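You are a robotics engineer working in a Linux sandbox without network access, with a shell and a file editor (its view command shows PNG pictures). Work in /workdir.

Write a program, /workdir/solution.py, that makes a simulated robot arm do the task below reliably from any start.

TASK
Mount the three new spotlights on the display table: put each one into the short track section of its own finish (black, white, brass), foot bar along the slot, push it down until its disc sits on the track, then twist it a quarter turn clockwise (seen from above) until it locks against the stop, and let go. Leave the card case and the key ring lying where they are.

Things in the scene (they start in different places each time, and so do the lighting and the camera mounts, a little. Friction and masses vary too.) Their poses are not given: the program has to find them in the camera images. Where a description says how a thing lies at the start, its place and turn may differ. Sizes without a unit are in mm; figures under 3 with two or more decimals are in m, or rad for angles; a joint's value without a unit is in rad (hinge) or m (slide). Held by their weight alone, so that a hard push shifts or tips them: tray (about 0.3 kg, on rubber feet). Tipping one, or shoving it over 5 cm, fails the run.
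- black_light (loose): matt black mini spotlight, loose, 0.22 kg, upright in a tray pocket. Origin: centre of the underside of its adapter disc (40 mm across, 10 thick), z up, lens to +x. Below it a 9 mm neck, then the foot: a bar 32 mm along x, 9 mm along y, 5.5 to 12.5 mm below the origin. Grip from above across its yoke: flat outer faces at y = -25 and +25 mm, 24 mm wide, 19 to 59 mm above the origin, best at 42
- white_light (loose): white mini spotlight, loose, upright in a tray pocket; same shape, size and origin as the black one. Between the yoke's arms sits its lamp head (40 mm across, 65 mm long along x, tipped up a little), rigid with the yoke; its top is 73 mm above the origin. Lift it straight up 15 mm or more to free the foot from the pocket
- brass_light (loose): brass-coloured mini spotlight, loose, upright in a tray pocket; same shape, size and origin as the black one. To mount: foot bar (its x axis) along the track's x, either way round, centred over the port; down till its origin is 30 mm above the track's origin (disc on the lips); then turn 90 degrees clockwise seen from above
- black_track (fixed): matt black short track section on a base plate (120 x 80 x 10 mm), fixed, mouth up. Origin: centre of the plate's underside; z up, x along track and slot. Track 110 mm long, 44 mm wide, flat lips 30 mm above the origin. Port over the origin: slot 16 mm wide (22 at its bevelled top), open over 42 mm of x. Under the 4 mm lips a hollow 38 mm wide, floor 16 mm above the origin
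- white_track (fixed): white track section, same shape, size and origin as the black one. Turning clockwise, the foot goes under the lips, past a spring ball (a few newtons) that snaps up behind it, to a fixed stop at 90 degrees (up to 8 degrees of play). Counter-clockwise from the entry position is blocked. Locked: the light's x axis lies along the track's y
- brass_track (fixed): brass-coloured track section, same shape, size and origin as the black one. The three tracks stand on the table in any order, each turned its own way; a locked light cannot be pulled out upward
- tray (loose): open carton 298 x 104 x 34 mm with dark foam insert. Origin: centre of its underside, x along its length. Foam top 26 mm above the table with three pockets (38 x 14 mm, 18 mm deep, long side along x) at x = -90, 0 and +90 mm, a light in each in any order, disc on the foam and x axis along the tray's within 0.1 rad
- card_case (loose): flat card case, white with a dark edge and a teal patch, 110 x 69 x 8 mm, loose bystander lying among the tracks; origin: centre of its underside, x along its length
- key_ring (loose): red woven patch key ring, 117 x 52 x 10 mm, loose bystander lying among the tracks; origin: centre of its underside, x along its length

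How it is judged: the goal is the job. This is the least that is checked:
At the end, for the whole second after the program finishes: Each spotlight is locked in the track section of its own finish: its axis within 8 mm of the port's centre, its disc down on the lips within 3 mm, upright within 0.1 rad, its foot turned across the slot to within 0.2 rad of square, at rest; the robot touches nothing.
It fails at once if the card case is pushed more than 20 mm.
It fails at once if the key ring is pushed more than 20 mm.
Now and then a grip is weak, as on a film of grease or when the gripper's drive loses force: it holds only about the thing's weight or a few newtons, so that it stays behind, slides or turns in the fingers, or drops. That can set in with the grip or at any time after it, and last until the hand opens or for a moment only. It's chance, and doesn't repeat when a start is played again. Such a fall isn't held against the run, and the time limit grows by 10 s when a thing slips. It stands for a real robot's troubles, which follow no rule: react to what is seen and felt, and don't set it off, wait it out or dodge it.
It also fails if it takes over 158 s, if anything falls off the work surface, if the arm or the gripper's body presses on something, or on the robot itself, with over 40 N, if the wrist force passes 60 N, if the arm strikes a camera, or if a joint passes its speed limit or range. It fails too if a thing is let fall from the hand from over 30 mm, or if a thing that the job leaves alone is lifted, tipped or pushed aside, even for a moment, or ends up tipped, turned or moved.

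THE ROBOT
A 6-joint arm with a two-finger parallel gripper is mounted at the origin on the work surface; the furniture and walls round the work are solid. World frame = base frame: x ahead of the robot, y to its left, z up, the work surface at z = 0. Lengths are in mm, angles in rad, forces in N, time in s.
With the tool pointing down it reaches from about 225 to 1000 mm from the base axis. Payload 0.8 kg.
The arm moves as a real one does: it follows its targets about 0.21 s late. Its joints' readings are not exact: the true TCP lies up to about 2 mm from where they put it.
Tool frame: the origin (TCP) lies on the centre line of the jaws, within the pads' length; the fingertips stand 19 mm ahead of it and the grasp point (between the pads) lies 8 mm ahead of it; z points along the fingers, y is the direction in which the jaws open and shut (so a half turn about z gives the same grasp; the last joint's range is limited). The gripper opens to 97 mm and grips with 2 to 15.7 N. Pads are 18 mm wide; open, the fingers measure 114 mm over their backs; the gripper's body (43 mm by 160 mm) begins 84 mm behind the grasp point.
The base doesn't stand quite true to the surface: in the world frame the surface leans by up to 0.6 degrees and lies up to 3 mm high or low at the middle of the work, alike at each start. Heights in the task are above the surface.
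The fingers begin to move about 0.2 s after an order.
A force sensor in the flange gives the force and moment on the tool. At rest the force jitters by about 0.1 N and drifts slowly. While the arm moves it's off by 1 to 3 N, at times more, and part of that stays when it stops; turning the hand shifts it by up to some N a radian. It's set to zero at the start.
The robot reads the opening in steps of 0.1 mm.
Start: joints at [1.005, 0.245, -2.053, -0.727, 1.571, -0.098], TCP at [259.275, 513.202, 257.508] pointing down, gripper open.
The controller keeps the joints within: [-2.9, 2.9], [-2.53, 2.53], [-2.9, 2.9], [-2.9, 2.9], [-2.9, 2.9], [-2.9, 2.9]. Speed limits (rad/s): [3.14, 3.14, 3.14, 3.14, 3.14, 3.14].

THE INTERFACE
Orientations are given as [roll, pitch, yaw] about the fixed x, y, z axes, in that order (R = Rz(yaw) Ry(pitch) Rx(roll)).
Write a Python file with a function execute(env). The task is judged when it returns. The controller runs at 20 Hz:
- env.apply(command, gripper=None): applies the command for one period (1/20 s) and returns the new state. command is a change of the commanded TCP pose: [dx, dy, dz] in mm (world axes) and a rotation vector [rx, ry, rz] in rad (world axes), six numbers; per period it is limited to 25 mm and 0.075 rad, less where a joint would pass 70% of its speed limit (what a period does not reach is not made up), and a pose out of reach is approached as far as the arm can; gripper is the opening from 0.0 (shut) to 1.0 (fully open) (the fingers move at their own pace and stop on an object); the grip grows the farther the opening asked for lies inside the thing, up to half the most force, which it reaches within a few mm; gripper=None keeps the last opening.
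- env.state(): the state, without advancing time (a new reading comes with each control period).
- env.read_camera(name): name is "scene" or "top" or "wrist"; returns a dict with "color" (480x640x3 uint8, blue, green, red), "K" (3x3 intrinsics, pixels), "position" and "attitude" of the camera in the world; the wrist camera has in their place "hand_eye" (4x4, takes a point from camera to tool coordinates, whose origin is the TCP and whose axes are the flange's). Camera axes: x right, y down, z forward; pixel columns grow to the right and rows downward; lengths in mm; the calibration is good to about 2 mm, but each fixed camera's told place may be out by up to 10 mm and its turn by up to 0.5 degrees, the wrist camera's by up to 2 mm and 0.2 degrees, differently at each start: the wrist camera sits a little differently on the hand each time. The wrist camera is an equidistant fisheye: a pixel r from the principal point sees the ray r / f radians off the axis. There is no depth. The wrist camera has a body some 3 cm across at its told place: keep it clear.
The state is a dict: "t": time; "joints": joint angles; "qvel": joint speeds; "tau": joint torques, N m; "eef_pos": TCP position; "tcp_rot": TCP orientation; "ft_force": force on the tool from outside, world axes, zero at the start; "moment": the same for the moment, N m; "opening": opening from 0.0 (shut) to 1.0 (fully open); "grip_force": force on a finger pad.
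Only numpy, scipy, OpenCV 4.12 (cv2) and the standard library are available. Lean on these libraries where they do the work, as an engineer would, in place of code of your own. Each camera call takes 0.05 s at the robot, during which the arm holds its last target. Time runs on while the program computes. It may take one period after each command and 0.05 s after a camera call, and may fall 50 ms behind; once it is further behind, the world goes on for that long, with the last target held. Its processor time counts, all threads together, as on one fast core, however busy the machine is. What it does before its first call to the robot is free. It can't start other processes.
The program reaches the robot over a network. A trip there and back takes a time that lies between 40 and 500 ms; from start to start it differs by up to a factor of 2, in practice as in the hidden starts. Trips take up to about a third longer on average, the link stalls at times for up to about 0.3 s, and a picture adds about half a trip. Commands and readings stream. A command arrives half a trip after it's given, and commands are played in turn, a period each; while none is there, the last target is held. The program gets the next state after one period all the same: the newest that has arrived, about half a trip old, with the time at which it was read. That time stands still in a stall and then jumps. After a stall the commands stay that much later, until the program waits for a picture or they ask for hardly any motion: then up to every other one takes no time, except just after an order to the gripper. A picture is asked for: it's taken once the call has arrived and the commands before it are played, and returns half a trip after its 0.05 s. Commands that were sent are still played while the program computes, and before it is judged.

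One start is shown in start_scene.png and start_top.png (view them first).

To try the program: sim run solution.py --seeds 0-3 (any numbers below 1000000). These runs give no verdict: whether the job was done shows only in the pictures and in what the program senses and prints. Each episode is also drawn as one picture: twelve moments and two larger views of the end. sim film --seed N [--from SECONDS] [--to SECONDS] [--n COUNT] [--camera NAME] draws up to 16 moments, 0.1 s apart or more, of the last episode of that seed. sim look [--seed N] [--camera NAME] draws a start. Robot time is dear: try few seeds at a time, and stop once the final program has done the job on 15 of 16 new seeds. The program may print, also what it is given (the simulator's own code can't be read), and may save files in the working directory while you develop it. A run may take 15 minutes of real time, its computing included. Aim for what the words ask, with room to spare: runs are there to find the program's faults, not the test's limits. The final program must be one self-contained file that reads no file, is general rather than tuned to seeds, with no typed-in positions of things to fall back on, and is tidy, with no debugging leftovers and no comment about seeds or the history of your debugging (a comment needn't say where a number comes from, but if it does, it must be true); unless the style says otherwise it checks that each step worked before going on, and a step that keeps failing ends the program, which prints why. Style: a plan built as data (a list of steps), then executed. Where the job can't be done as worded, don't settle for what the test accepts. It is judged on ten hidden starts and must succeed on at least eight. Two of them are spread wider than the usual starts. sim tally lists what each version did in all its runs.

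View /workdir/start_scene.png

View /workdir/start_top.png

```bash
cd /workdir; ls -la; sim --help; sim run --help; sim look --help; sim film --help; nproc; python3 -c "import cv2,scipy,numpy;print(cv2.__version__,scipy.__version__,numpy.__version__)"
```

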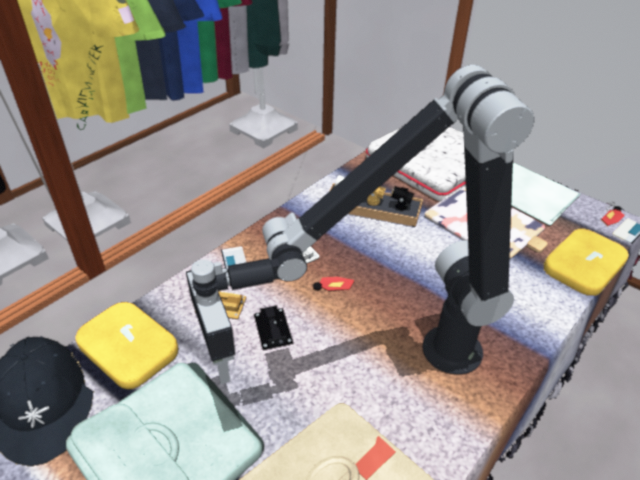

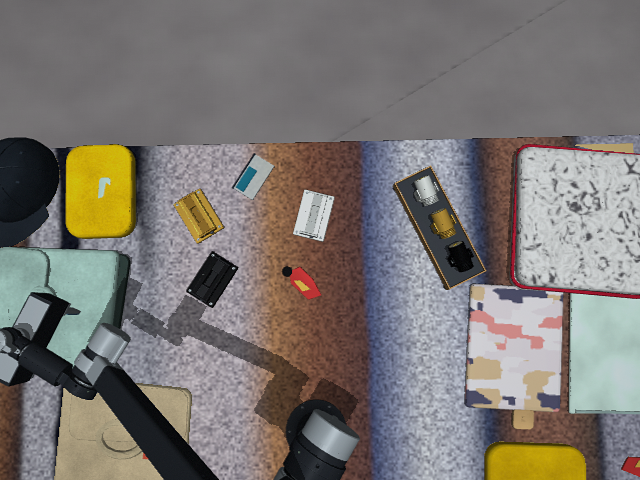

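```text
total 872
drwxr-xr-x  3 agent agent   4096 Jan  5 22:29 .
drwxr-xr-x 23 root  root    4096 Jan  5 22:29 ..
drwxr-xr-x  2 agent agent   4096 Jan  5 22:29 pics
-rw-r--r--  1 agent agent 416962 Jan  1  1970 start_scene.png
-rw-r--r--  1 agent agent 462796 Jan  1  1970 start_top.png
usage: sim [-h] {run,look,film,tally} ...

positional arguments:
  {run,look,film,tally}

options:
  -h, --help            show this help message and exit
usage: sim run [-h] [--seeds SEEDS] [--film] program

positional arguments:
  program

options:
  -h, --help     show this help message and exit
  --seeds SEEDS
  --film
usage: sim look [-h] [--seed SEED] [--camera CAMERA]

options:
  -h, --help       show this help message and exit
  --seed SEED
  --camera CAMERA
usage: sim film [-h] [--seed SEED] [--from START] [--to STOP] [--n N]
                [--camera CAMERA]

options:
  -h, --help       show this help message and exit
  --seed SEED
  --from START
  --to STOP
  --n N
  --camera CAMERA
4
4.12.0 1.16.1 2.3.5
```

```bash
cd /workdir; for s in 1 2 3 4 5 6; do sim look --seed $s --camera top; done; sim look --seed 1 --camera wrist; ls pics; sim tally
```

```text
picture: /workdir/pics/look_1.png
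picture: /workdir/pics/look_2.png
picture: /workdir/pics/look_3.png
picture: /workdir/pics/look_4.png
picture: /workdir/pics/look_5.png
picture: /workdir/pics/look_6.png
picture: /workdir/pics/look_7.png
look_1.png
look_2.png
look_3.png
look_4.png
look_5.png
look_6.png
look_7.png
no runs yet
```

```bash
cd /workdir; python3 -c "
import cv2,numpy as np
im=[cv2.imread(f'pics/look_{i}.png') for i in range(1,7)]
print(im[0].shape)
cv2.imwrite('m.png',np.vstack([np.hstack(im[i:i+2]) for i in (0,2,4)]))"
```

View /workdir/m.png

View /workdir/pics/look_7.png

```text
(480, 640, 3)
```

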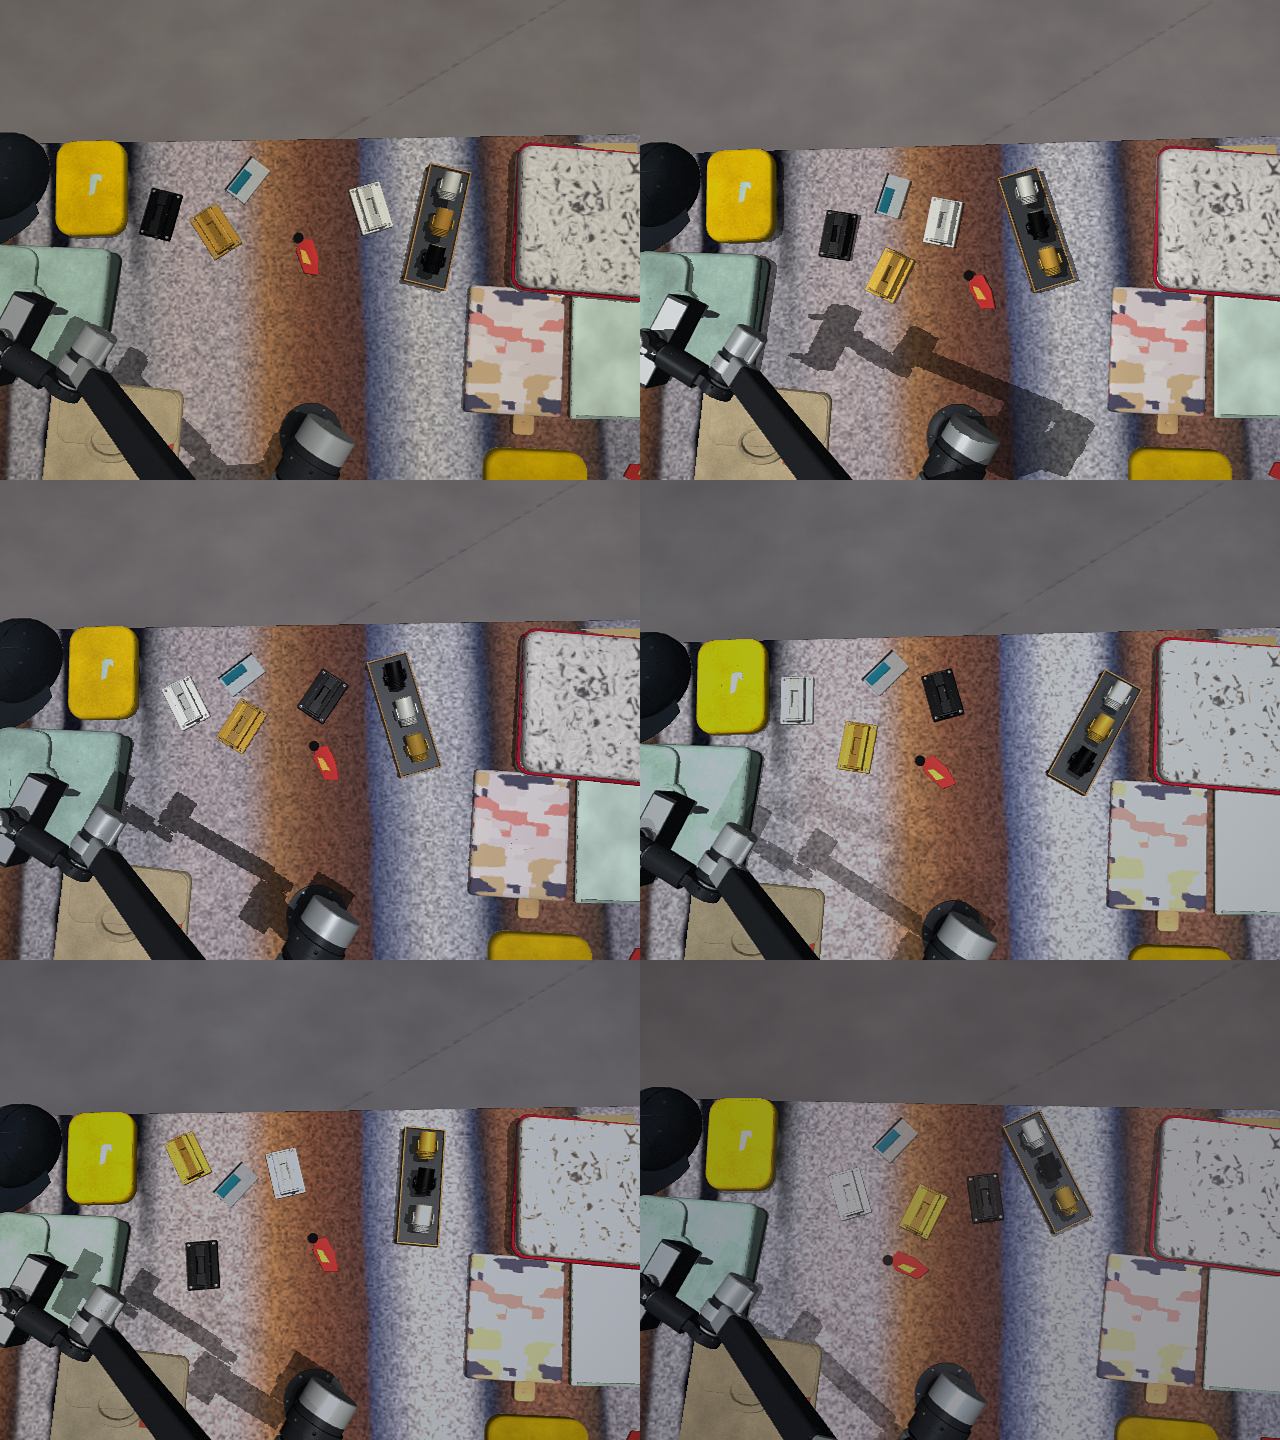

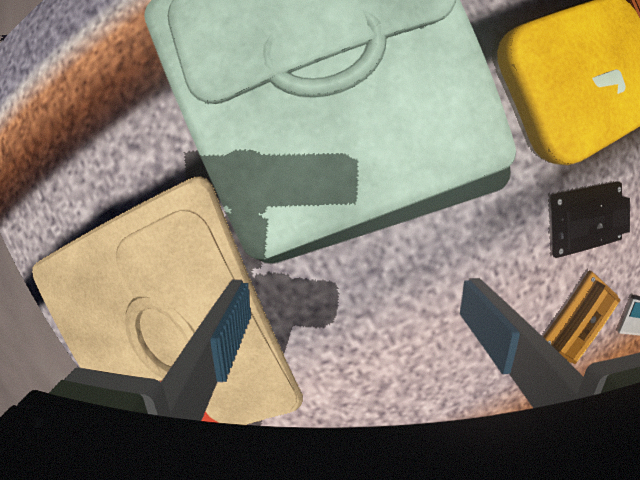

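```bash
cd /workdir; mkdir -p d; cat > p0.py <<'E'
import numpy as np, pickle, time, os
def execute(env):
    s=env.state(); print(s)
    out={}
    for n in ('top','scene','wrist'):
        c=env.read_camera(n); out[n]=c
        print(n,{k:np.round(v,3).tolist() for k,v in c.items() if k!='color'},env.state()['t'])
    out['state']=s
    pickle.dump(out,open('d/p0_%d.pkl'%int(out['top']['color'].sum()),'wb'))
    for i in range(6):
        print(env.apply([0]*6)['t'])
E
sim run p0.py --seeds 0-1; ls d
```

```text
seed 0: ran (2.28 s)
  peaks (forces smoothed over 0.04 s; joint_speed as a share of its limit): {'wrist_N': 0.02, 'joint_speed': 0.0}
  printed:
    {'t': 0.0, 'joints': array([ 1.00460026,  0.24578846, -2.05323412, -0.72615858,  1.57080102,
           -0.09841065]), 'qvel': array([ 0.00042347, -0.00026415, -0.0001417 ,  0.00070139, -0.00085581,
            0.00024007]), 'tau': array([-6.11707549e-02, -1.82652859e+01,  8.05779868e+00, -1.50187684e+00,
           -1.81546299e-03,  3.04677458e-03]), 'eef_pos': array([259.01890097, 512.8004179 , 256.73016123]), 'tcp_rot': array([-3.14138483e+00,  2.05720630e-03,  1.10301111e+00]), 'ft_force': array([0., 0., 0.]), 'moment': array([-8.50271696e-05, -1.19635944e-03,  7.23690267e-04]), 'grip_force': 0.0, 'opening': 0.9995443247721624}
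    top {'K': [[548.772, 0.0, 319.653], [0.0, 548.772, 248.527], [0.0, 0.0, 1.0]], 'position': [302.588, 6.59, 1355.429], 'attitude': [-3.013, -0.009, -1.571]} 0.15
    scene {'K': [[572.678, 0.0, 318.081], [0.0, 572.678, 244.226], [0.0, 0.0, 1.0]], 'position': [-312.658, 886.435, 1115.951], 'attitude': [-2.307, 0.01, -2.472]} 0.3833
    wrist {'K': [[375.963, 0.0, 325.287], [0.0, 375.963, 235.567], [0.0, 0.0, 1.0]], 'hand_eye': [[-0.0, -0.968, -0.25, 68.888], [1.0, -0.0, 0.0, -14.188], [-0.001, -0.25, 0.968, -133.578], [0.0, 0.0, 0.0, 1.0]]} 0.575
    0.625
    0.675
    0.725
    0.7667
    0.825
    0.875
seed 1: ran (2.2 s)
  peaks (forces smoothed over 0.04 s; joint_speed as a share of its limit): {'wrist_N': 0.02, 'joint_speed': 0.0}
  printed:
    {'t': 0.0, 'joints': array([ 1.00460513,  0.24579293, -2.05324091, -0.72616343,  1.5708024 ,
           -0.09839776]), 'qvel': array([-1.73580126e-04,  1.56731673e-04, -1.43551349e-05,  1.02479555e-03,
            8.05600739e-04,  9.93408362e-04]), 'tau': array([-5.95261526e-02, -1.82752308e+01,  8.06155223e+00, -1.50075057e+00,
            6.56506424e-03,  7.07560040e-03]), 'eef_pos': array([259.0150121 , 512.79998734, 256.72524665]), 'tcp_rot': array([-3.14138285e+00,  2.06345512e-03,  1.10300310e+00]), 'ft_force': array([0., 0., 0.]), 'moment': array([0.01386649, 0.00924379, 0.00522504]), 'grip_force': 0.0, 'opening': 0.9995443247721624}
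    top {'K': [[548.772, 0.0, 319.653], [0.0, 548.772, 248.527], [0.0, 0.0, 1.0]], 'position': [297.36, -2.646, 1347.875], 'attitude': [-3.037, -0.009, -1.59]} 0.1333
    scene {'K': [[572.678, 0.0, 318.081], [0.0, 572.678, 244.226], [0.0, 0.0, 1.0]], 'position': [-294.766, 905.979, 1114.513], 'attitude': [-2.303, -0.004, -2.429]} 0.325
    wrist {'K': [[375.963, 0.0, 325.287], [0.0, 375.963, 235.567], [0.0, 0.0, 1.0]], 'hand_eye': [[-0.0, -0.968, -0.25, 68.888], [1.0, -0.0, 0.0, -14.189], [-0.001, -0.25, 0.968, -133.575], [0.0, 0.0, 0.0, 1.0]]} 0.5
    0.5583
    0.6083
    0.6583
    0.7083
    0.7583
    0.8083
seed 0 drawn, picture: /workdir/pics/film_2_0.png
seed 1 drawn, picture: /workdir/pics/film_2_1.png
2 run
p0_101996587.pkl
p0_107010969.pkl
```

```bash
cd /workdir; python3 -c "
import cv2,numpy as np
im=[cv2.resize(cv2.imread(f'pics/look_{i}.png')[130:330,120:520],None,fx=3.5,fy=3.5,interpolation=cv2.INTER_CUBIC) for i in (4,6)]
cv2.imwrite('m.png',np.vstack(im))"; mkdir -p tops; for s in $(seq 10 69); do p=$(sim look --seed $s --camera top | awk '{print $2}'); cp $p tops/$s.png; done; ls tops | wc -l
```

View /workdir/m.png

```text
60
```

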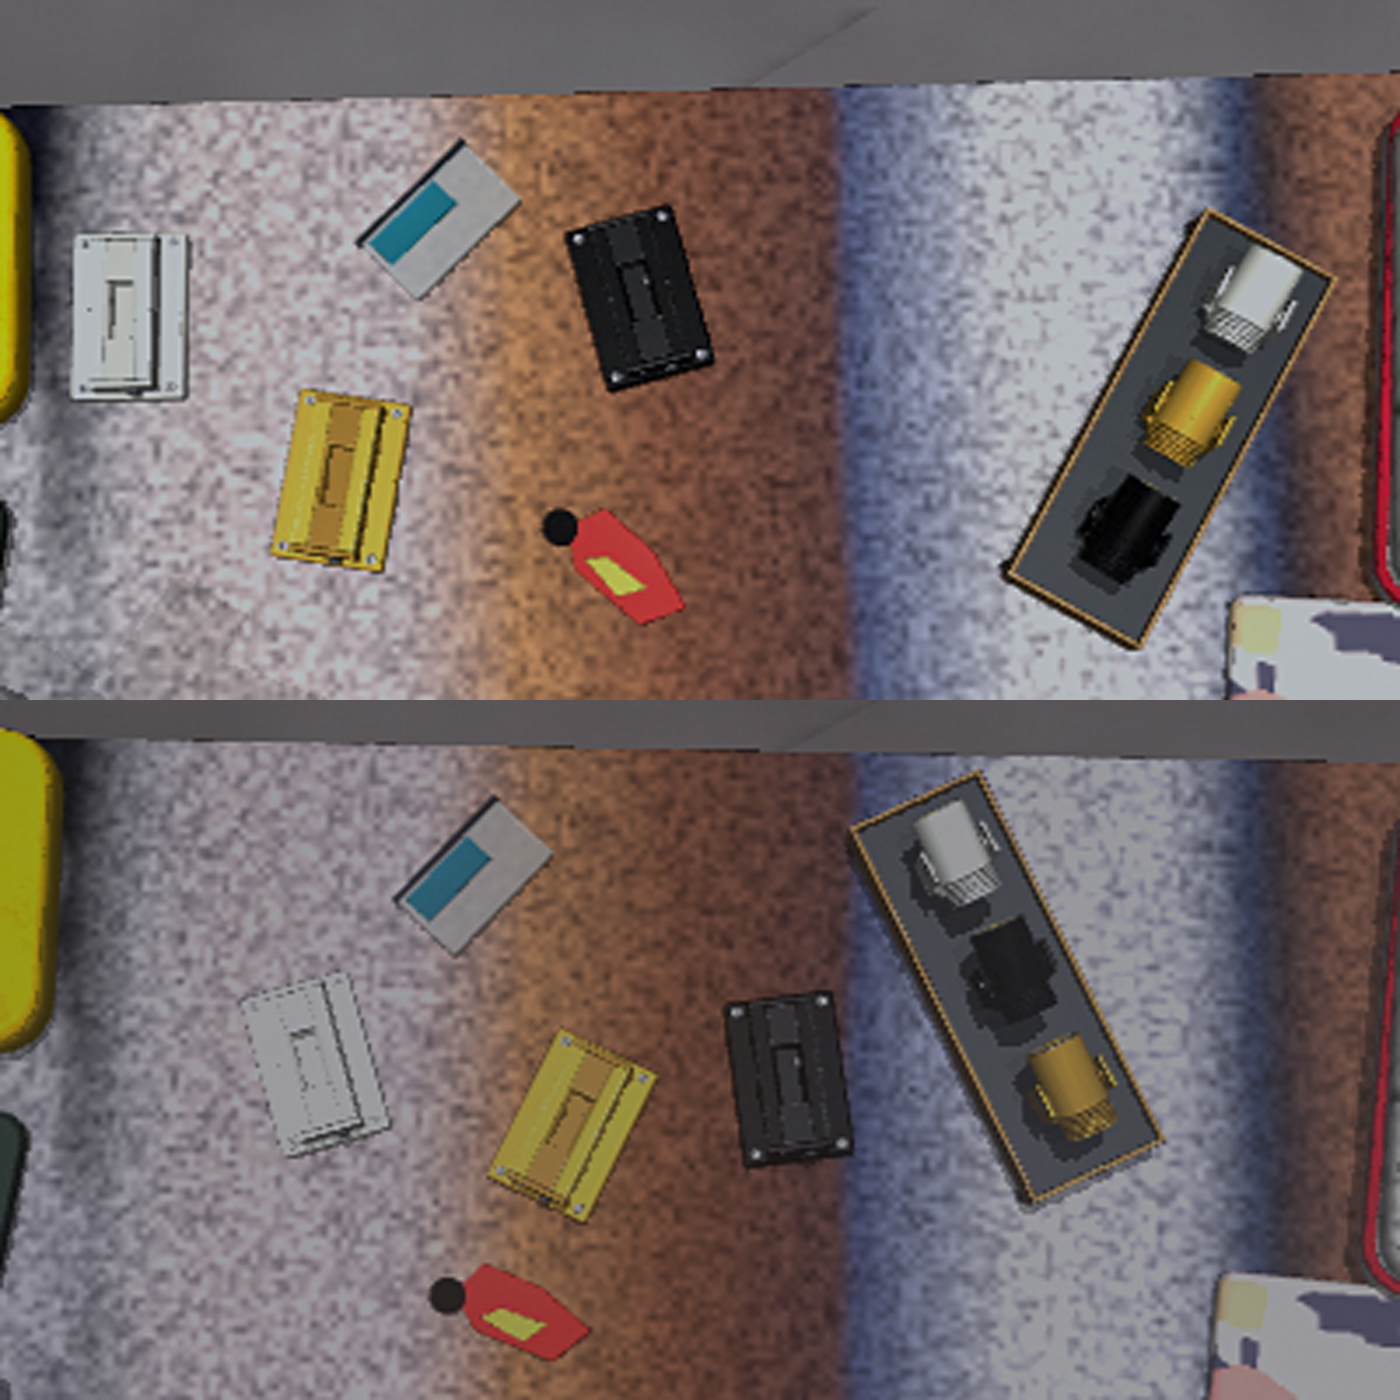

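```bash
cd /workdir; python3 -c "
import cv2,numpy as np
im=[cv2.imread(f'tops/{i}.png')[120:340,100:540] for i in range(10,70)]
cv2.imwrite('m.png',np.vstack([np.hstack(im[i:i+4]) for i in range(0,32,4)]))
cv2.imwrite('m2.png',np.vstack([np.hstack(im[i:i+4]) for i in range(32,60,4)]))"
```

View /workdir/m.png

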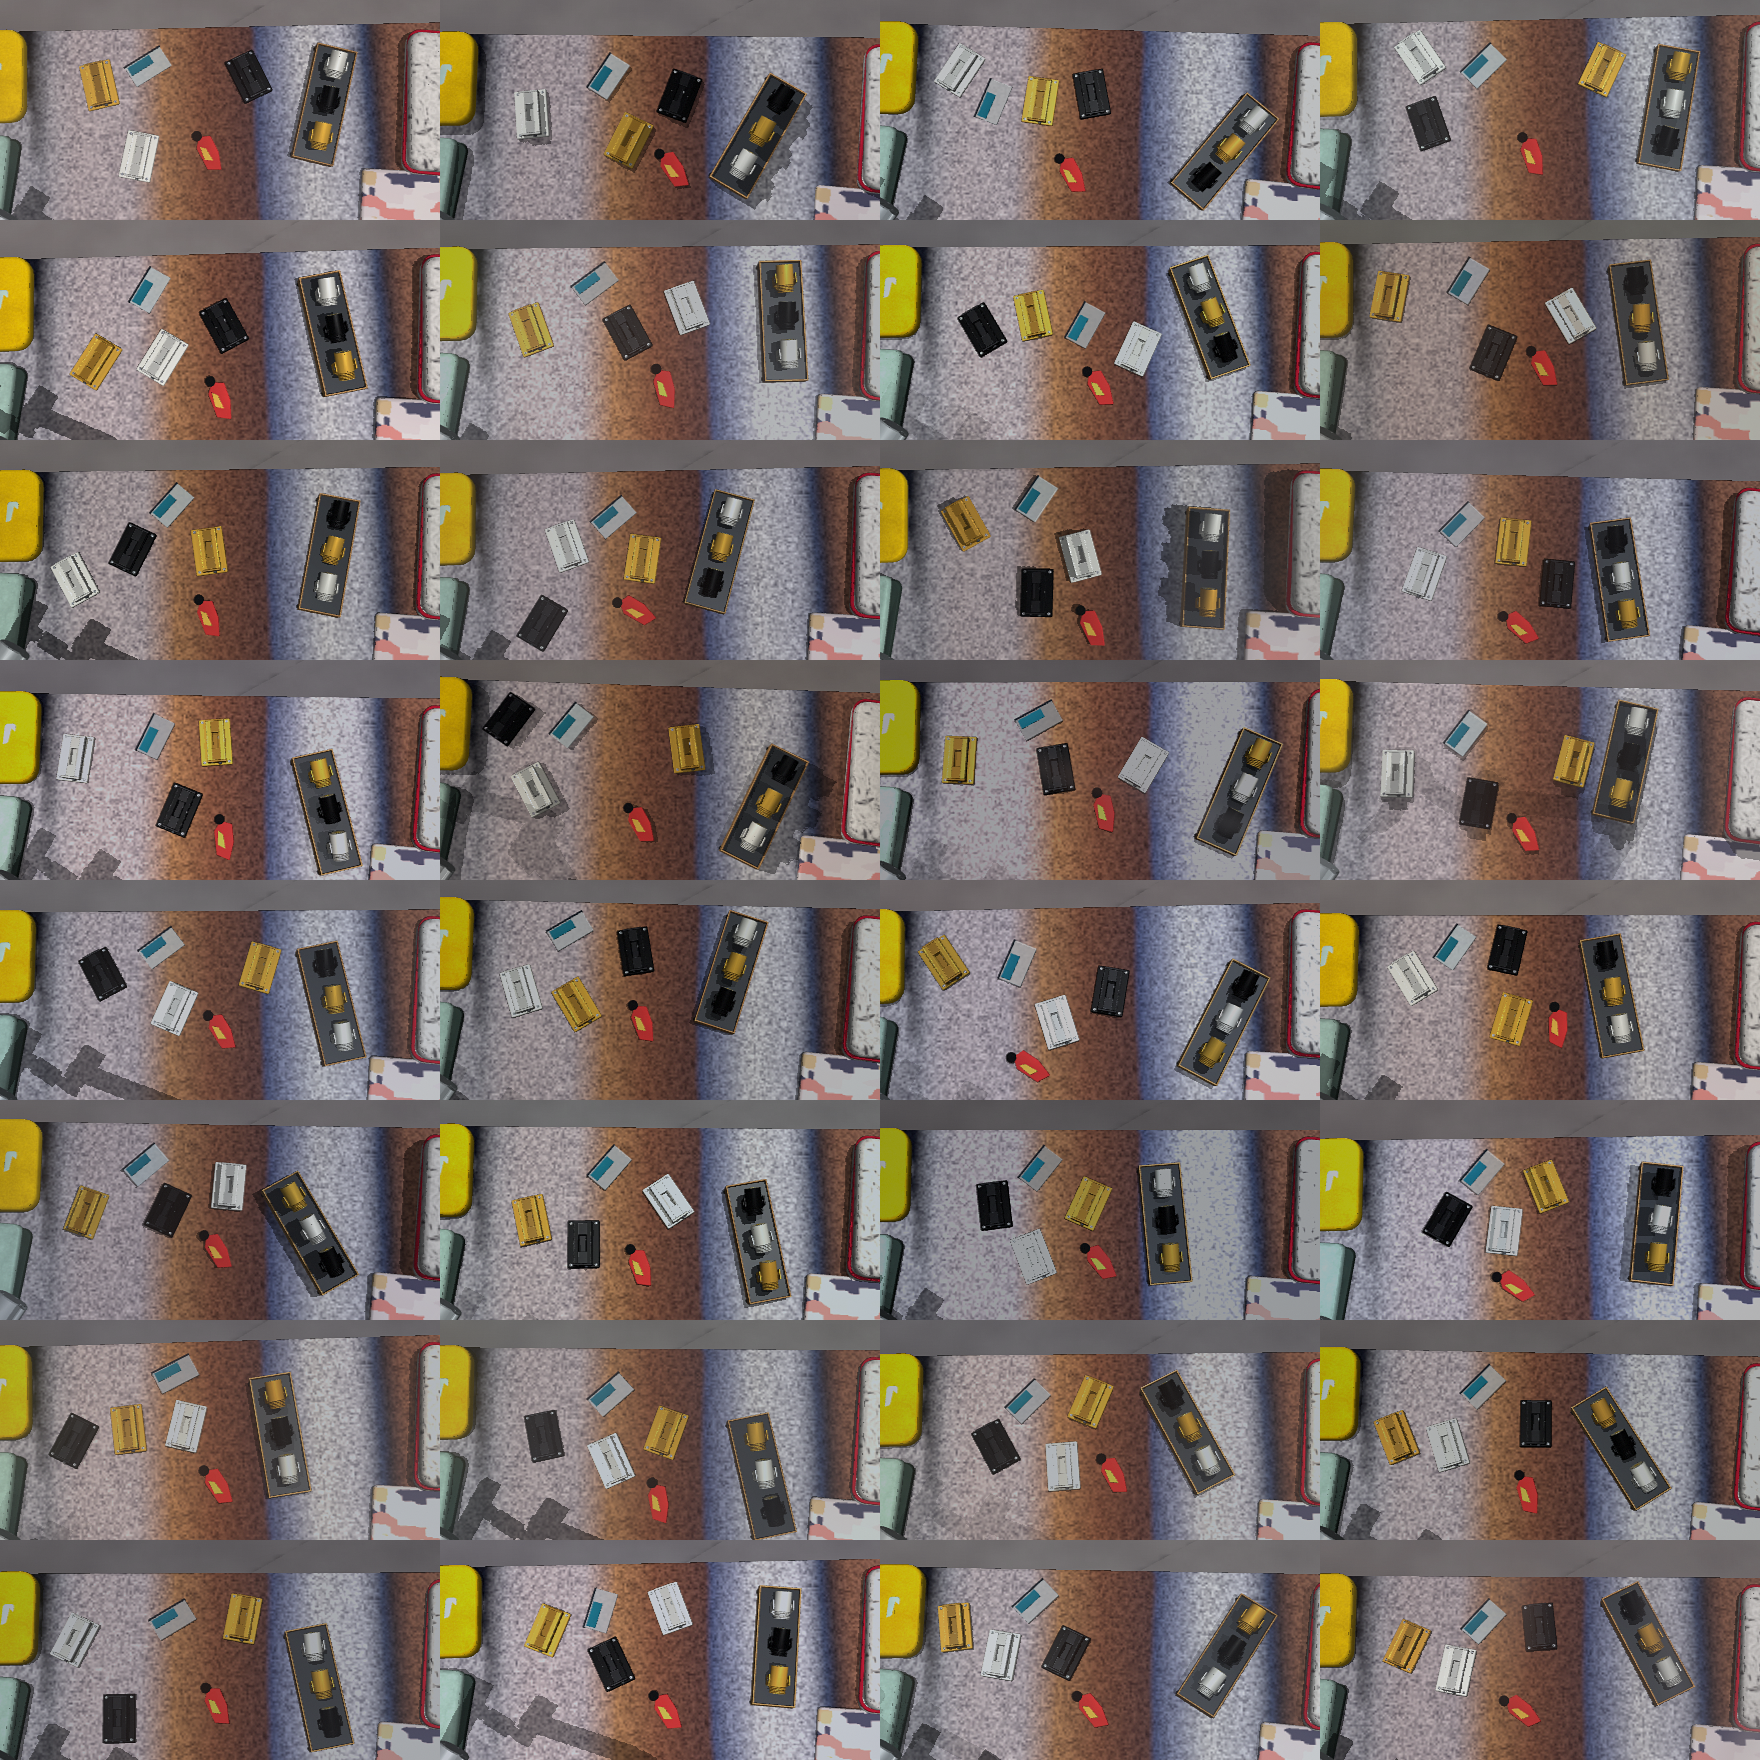

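```bash
cd /workdir; cat > coarse.py <<'E'
import cv2
import numpy as np
from scipy.spatial.transform import Rotation

FINISHES = ("black", "white", "brass")

def rot_z(angle):
    return Rotation.from_euler("z", angle).as_matrix()

def wrap(angle, period=np.pi):
    return (angle + period / 2) % period - period / 2

class View:
    """One picture together with the camera's pose in the world."""

    def __init__(self, image, K, R, origin, fisheye):
        self.image, self.K, self.R, self.origin, self.fisheye = image, np.asarray(K), R, np.asarray(origin), fisheye

    def project(self, points):
        p = (points - self.origin) @ self.R
        if self.fisheye:
            r = np.maximum(np.hypot(p[..., 0], p[..., 1]), 1e-9)
            scale = np.arctan2(r, p[..., 2]) / r
        else:
            scale = 1 / p[..., 2]
        return p[..., :2] * scale[..., None] * np.diag(self.K)[:2] + self.K[:2, 2]

    def sample(self, points):
        """Colours seen at a 2-D array of world points."""
        uv = self.project(points).astype(np.float32)
        return cv2.remap(self.image.astype(np.float32), uv, None, cv2.INTER_LINEAR, borderMode=cv2.BORDER_REPLICATE)

def grid(centre, yaw, xs, ys):
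    """World points of a level grid; rows run along the turned x axis, columns along y."""
    gx, gy = np.meshgrid(xs, ys, indexing="ij")
    return np.stack([gx, gy, 0 * gx], -1) @ rot_z(yaw).T + centre

def finish_maps(colour, white_level):
    """How well each colour matches each finish, from 0 to 1."""
    b, g, r = np.moveaxis(colour / white_level, -1, 0)
    top, low = np.maximum(np.maximum(b, g), r), np.minimum(np.minimum(b, g), r)
    ramp = lambda v, zero, one: np.clip((v - zero) / (one - zero), 0, 1)
    return {"black": ramp(top, 0.5, 0.35) * ramp(top - low, 0.16, 0.08),
            "white": ramp(low, 0.55, 0.9) * ramp((top - low) / (top + 0.01), 0.22, 0.1),
            "brass": ramp((g - b) / (g + 0.05), 0.35, 0.52) * ramp(g / (r + 0.01), 0.58, 0.68)}

def rectangle_scores(view, height, size, turns):
    CELL=2.5
    axis = np.arange(-640, 641, CELL)
    centre=np.array([450., 0, height])
    flat = view.sample(grid(centre, 0, axis, axis))
    return flat

CELL=2.5
def find_rectangles(view, height, size, masks_of, count=3):
    """Best places for a level rectangle, per mask: four straight edges round a matching fill."""
    xs, ys = np.arange(140, 800, CELL), np.arange(-580, 580, CELL)
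    flat = view.sample(grid([0, 0, height], 0, xs, ys))
    level = np.percentile(flat.reshape(-1, 3), 97, axis=0).astype(np.float32)
    masks = masks_of(flat, level)
    flat = np.sqrt(flat / level)
    along_x, along_y = cv2.Sobel(flat, -1, 0, 1), cv2.Sobel(flat, -1, 1, 0)
    fills = np.dstack(list(masks.values()))
    half = np.array(size) / CELL / 2
    best = np.zeros(fills.shape, np.float32); best_yaw = np.zeros_like(best)
    def kernel(half_size, R):
        n = int(np.hypot(*half_size)) + 1
        g = np.stack(np.mgrid[-n:n + 1, -n:n + 1], -1) @ R
        k = np.clip(half_size + 0.5 - abs(g), 0, 1).prod(-1)
        return (k / k.sum()).astype(np.float32)
    def shifted(a, d):
        return cv2.warpAffine(a, np.float32([[1, 0, -d[1]], [0, 1, -d[0]]]), a.shape[1::-1])
    for yaw in np.radians(np.arange(-90, 90, 4)):
        R = rot_z(yaw)[:2, :2]
        edges = 1
        for i in (0, 1):
            normal = R[:, i]
            bar = half - 1; bar[i] = 0.5
            e = cv2.filter2D(along_x * float(normal[0]) + along_y * float(normal[1]), -1, kernel(bar, R))
            e = cv2.dilate(np.sqrt((e * e).sum(-1)), np.ones((2, 2)))
            e = e / (e + 0.4)
            edges = edges * shifted(e, normal * half[i]) * shifted(e, -normal * half[i])
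        fill = cv2.filter2D(fills, -1, kernel(half - 1, R)).reshape(fills.shape)
        score = np.sqrt(edges)[..., None] * fill ** 2
        best_yaw[score > best] = yaw
        best = np.maximum(best, score)
    found = {}
    for k, name in enumerate(masks):
        s = best[..., k].copy(); found[name] = []
        for _ in range(count):
            i, j = np.unravel_index(s.argmax(), s.shape)
            found[name].append((xs[i], ys[j], best_yaw[i, j, k], s[i, j]))
            cv2.circle(s, (int(j), int(i)), int(60 / CELL), 0, -1)
    return found, level
E
cat > t1.py <<'E'
from coarse import *
import time,sys
cv2.setNumThreads(1)
K=[[548.772, 0.0, 319.653], [0.0, 548.772, 248.527], [0.0, 0.0, 1.0]]
R=Rotation.from_euler('xyz',[-3.025,-0.005,-1.575]).as_matrix()
ims=[]
for s in range(10,70):
    im=cv2.imread(f'tops/{s}.png'); v=View(im,K,R,[300,0,1350],False)
    t=time.time()
    f,l=find_rectangles(v,10,(120,80),finish_maps)
    f2,l=find_rectangles(v,34,(298,104),lambda c,l:{'tray':np.clip((0.7-(c/l).max(-1))/0.15,0,1)*np.clip((0.2-np.ptp(c/l,axis=-1))/0.1,0,1)})
    f.update(f2)
    print(s,round(time.time()-t,1),' '.join('%s %.2f/%.2f'%(k,c[0][3],c[1][3]) for k,c in f.items()),np.round(f['tray'][0][:3],2))
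    im=im.copy()
    for k,col in zip(f,[(255,0,0),(0,0,255),(0,255,0),(255,0,255)]):
        x,y,a,_=f[k][0]; h=(149,52,34) if k=='tray' else (60,40,10)
        p=v.project(grid([x,y,h[2]],a,[-h[0],h[0]],[-h[1],h[1]])).reshape(4,2)[[0,1,3,2]]
        cv2.polylines(im,[p.round().astype(np.int32)],True,col,1)
    ims.append(im[120:340,100:540])
cv2.imwrite('m.png',np.vstack([np.hstack(ims[i:i+4]) for i in range(0,32,4)]))
cv2.imwrite('m2.png',np.vstack([np.hstack(ims[i:i+4]) for i in range(32,60,4)]))
E
python3 t1.py
```

View /workdir/m2.png

```text
10 4.3 black 0.58/0.30 white 0.34/0.19 brass 0.34/0.26 tray 0.32/0.10 [ 5.15e+02 -2.60e+02 -2.40e-01]
11 4.3 black 0.65/0.26 white 0.17/0.14 brass 0.36/0.33 tray 0.34/0.13 [ 440.   -245.     -0.52]
12 4.4 black 0.59/0.17 white 0.23/0.17 brass 0.33/0.33 tray 0.30/0.11 [ 400.   -302.5    -0.73]
13 4.4 black 0.69/0.23 white 0.31/0.12 brass 0.38/0.25 tray 0.33/0.11 [ 5.075e+02 -3.175e+02 -1.700e-01]
14 4.5 black 0.64/0.45 white 0.39/0.14 brass 0.54/0.31 tray 0.33/0.10 [ 4.925e+02 -2.800e+02  1.700e-01]
15 4.5 black 0.55/0.18 white 0.55/0.16 brass 0.31/0.25 tray 0.37/0.07 [ 5.225e+02 -3.050e+02  3.000e-02]
16 4.7 black 0.76/0.33 white 0.58/0.18 brass 0.46/0.34 tray 0.33/0.09 [ 5.325e+02 -2.725e+02  3.100e-01]
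17 4.6 black 0.65/0.21 white 0.53/0.12 brass 0.33/0.26 tray 0.34/0.09 [ 5.175e+02 -2.425e+02  1.000e-01]
18 4.5 black 0.73/0.28 white 0.32/0.13 brass 0.39/0.32 tray 0.30/0.08 [ 4.9e+02 -2.7e+02 -1.7e-01]
19 4.6 black 0.70/0.22 white 0.25/0.16 brass 0.31/0.26 tray 0.27/0.11 [ 4.975e+02 -1.500e+02 -2.400e-01]
20 4.5 black 0.72/0.22 white 0.32/0.12 brass 0.50/0.29 tray 0.28/0.12 [ 4.600e+02 -2.575e+02 -1.000e-01]
21 4.4 black 0.56/0.35 white 0.22/0.16 brass 0.33/0.26 tray 0.23/0.10 [ 4.300e+02 -1.975e+02  1.000e-01]
22 4.4 black 0.69/0.30 white 0.25/0.18 brass 0.44/0.34 tray 0.28/0.08 [ 4.0e+02 -2.6e+02  2.4e-01]
23 4.4 black 0.76/0.32 white 0.22/0.18 brass 0.50/0.31 tray 0.26/0.17 [ 412.5  -257.5    -0.45]
24 4.4 black 0.69/0.20 white 0.57/0.20 brass 0.55/0.30 tray 0.30/0.08 [ 450.   -340.     -0.45]
25 4.6 black 0.62/0.33 white 0.18/0.14 brass 0.43/0.29 tray 0.27/0.20 [ 5.225e+02 -2.125e+02 -2.400e-01]
26 4.5 black 0.72/0.27 white 0.44/0.17 brass 0.45/0.33 tray 0.30/0.10 [ 4.700e+02 -2.725e+02  2.400e-01]
27 4.4 black 0.68/0.43 white 0.26/0.17 brass 0.50/0.36 tray 0.35/0.09 [ 5.425e+02 -1.800e+02 -3.100e-01]
28 4.5 black 0.56/0.18 white 0.55/0.17 brass 0.51/0.33 tray 0.31/0.12 [ 422.5  -302.5    -0.45]
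29 4.5 black 0.68/0.27 white 0.26/0.14 brass 0.37/0.37 tray 0.31/0.10 [ 4.875e+02 -1.775e+02  1.700e-01]
30 4.5 black 0.67/0.37 white 0.33/0.13 brass 0.38/0.27 tray 0.30/0.12 [ 447.5  -222.5     0.52]
31 4.3 black 0.71/0.22 white 0.48/0.18 brass 0.53/0.35 tray 0.37/0.08 [ 4.225e+02 -2.400e+02  1.700e-01]
32 4.2 black 0.78/0.26 white 0.35/0.19 brass 0.41/0.29 tray 0.31/0.11 [ 4.675e+02 -1.625e+02  1.000e-01]
33 4.3 black 0.78/0.30 white 0.48/0.22 brass 0.46/0.34 tray 0.37/0.12 [ 4.675e+02 -2.875e+02 -1.000e-01]
34 4.2 black 0.69/0.18 white 0.49/0.13 brass 0.26/0.25 tray 0.29/0.14 [ 4.875e+02 -1.525e+02  1.700e-01]
35 4.2 black 0.66/0.25 white 0.43/0.17 brass 0.31/0.25 tray 0.32/0.08 [ 3.900e+02 -2.475e+02  1.700e-01]
36 4.2 black 0.72/0.23 white 0.46/0.17 brass 0.40/0.32 tray 0.30/0.11 [ 4.95e+02 -2.20e+02  4.50e-01]
37 4.3 black 0.65/0.35 white 0.28/0.19 brass 0.57/0.34 tray 0.29/0.11 [ 455.   -197.5     0.52]
38 4.3 black 0.73/0.22 white 0.20/0.18 brass 0.50/0.29 tray 0.34/0.11 [ 4.100e+02 -2.425e+02  1.700e-01]
39 4.2 black 0.70/0.40 white 0.60/0.23 brass 0.55/0.32 tray 0.35/0.10 [ 5.100e+02 -2.875e+02 -1.000e-01]
40 4.1 black 0.63/0.34 white 0.28/0.13 brass 0.38/0.31 tray 0.32/0.14 [ 487.5  -312.5    -0.59]
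41 4.2 black 0.46/0.18 white 0.36/0.13 brass 0.39/0.32 tray 0.31/0.10 [ 5.175e+02 -2.650e+02  4.500e-01]
42 4.2 black 0.65/0.22 white 0.32/0.17 brass 0.32/0.28 tray 0.33/0.10 [ 3.875e+02 -2.375e+02  3.000e-02]
43 4.1 black 0.70/0.25 white 0.24/0.19 brass 0.54/0.33 tray 0.33/0.11 [ 4.975e+02 -2.500e+02 -3.000e-02]
44 4.1 black 0.77/0.43 white 0.32/0.14 brass 0.46/0.34 tray 0.32/0.14 [ 4.125e+02 -2.725e+02 -1.000e-01]
45 4.0 black 0.78/0.45 white 0.41/0.18 brass 0.49/0.33 tray 0.30/0.13 [ 4.675e+02 -2.675e+02 -3.000e-02]
46 4.0 black 0.79/0.31 white 0.58/0.19 brass 0.45/0.32 tray 0.31/0.10 [ 4.925e+02 -3.200e+02 -3.100e-01]
47 4.2 black 0.60/0.33 white 0.30/0.10 brass 0.35/0.31 tray 0.33/0.10 [ 437.5  -307.5    -0.66]
48 4.1 black 0.66/0.38 white 0.29/0.15 brass 0.39/0.35 tray 0.28/0.08 [ 495.   -162.5     0.66]
49 4.0 black 0.72/0.39 white 0.27/0.13 brass 0.36/0.26 tray 0.38/0.11 [ 5.000e+02 -2.325e+02  3.000e-02]
50 3.9 black 0.66/0.33 white 0.29/0.19 brass 0.54/0.33 tray 0.24/0.10 [ 4.3e+02 -2.5e+02  1.0e-01]
51 3.9 black 0.67/0.30 white 0.26/0.18 brass 0.49/0.31 tray 0.27/0.13 [ 4.85e+02 -1.70e+02  2.40e-01]
52 3.8 black 0.69/0.47 white 0.37/0.21 brass 0.48/0.31 tray 0.25/0.14 [ 5.075e+02 -3.000e+02 -2.400e-01]
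53 3.9 black 0.77/0.39 white 0.28/0.13 brass 0.42/0.31 tray 0.29/0.07 [ 467.5  -180.      0.59]
54 3.9 black 0.64/0.13 white 0.24/0.15 brass 0.30/0.27 tray 0.32/0.08 [ 5.025e+02 -2.425e+02  1.700e-01]
55 3.9 black 0.55/0.26 white 0.56/0.17 brass 0.52/0.35 tray 0.40/0.14 [ 5.150e+02 -2.325e+02 -1.000e-01]
56 4.0 black 0.76/0.37 white 0.18/0.18 brass 0.51/0.32 tray 0.32/0.15 [ 4.925e+02 -3.000e+02  4.500e-01]
57 3.9 black 0.68/0.42 white 0.23/0.16 brass 0.54/0.34 tray 0.33/0.11 [ 5.10e+02 -2.35e+02  1.00e-01]
58 4.0 black 0.70/0.27 white 0.20/0.16 brass 0.28/0.24 tray 0.24/0.10 [ 4.500e+02 -1.625e+02  1.700e-01]
59 4.1 black 0.76/0.37 white 0.36/0.19 brass 0.39/0.33 tray 0.31/0.12 [ 5.375e+02 -1.725e+02  3.000e-02]
60 4.0 black 0.54/0.30 white 0.18/0.13 brass 0.27/0.25 tray 0.32/0.14 [ 4.450e+02 -2.625e+02  3.800e-01]
61 3.9 black 0.57/0.22 white 0.31/0.13 brass 0.43/0.32 tray 0.34/0.11 [ 492.5  -207.5     0.59]
62 3.9 black 0.77/0.34 white 0.28/0.19 brass 0.43/0.32 tray 0.31/0.09 [ 4.775e+02 -2.625e+02  1.000e-01]
63 4.0 black 0.70/0.21 white 0.33/0.12 brass 0.36/0.28 tray 0.31/0.14 [ 442.5  -347.5    -0.52]
64 4.1 black 0.61/0.15 white 0.21/0.17 brass 0.44/0.32 tray 0.37/0.14 [ 4.450e+02 -2.775e+02  1.000e-01]
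65 4.1 black 0.77/0.33 white 0.33/0.15 brass 0.41/0.30 tray 0.27/0.19 [ 4.000e+02 -2.625e+02 -1.000e-01]
66 4.1 black 0.77/0.18 white 0.47/0.15 brass 0.53/0.33 tray 0.32/0.15 [ 4.575e+02 -2.675e+02 -1.700e-01]
67 4.2 black 0.71/0.42 white 0.35/0.12 brass 0.50/0.37 tray 0.33/0.12 [ 4.825e+02 -2.450e+02 -2.400e-01]
68 4.2 black 0.56/0.31 white 0.33/0.16 brass 0.28/0.23 tray 0.23/0.17 [ 4.225e+02 -1.575e+02  2.400e-01]
69 4.2 black 0.71/0.19 white 0.48/0.18 brass 0.31/0.27 tray 0.28/0.16 [ 4.925e+02 -1.525e+02  4.500e-01]
```

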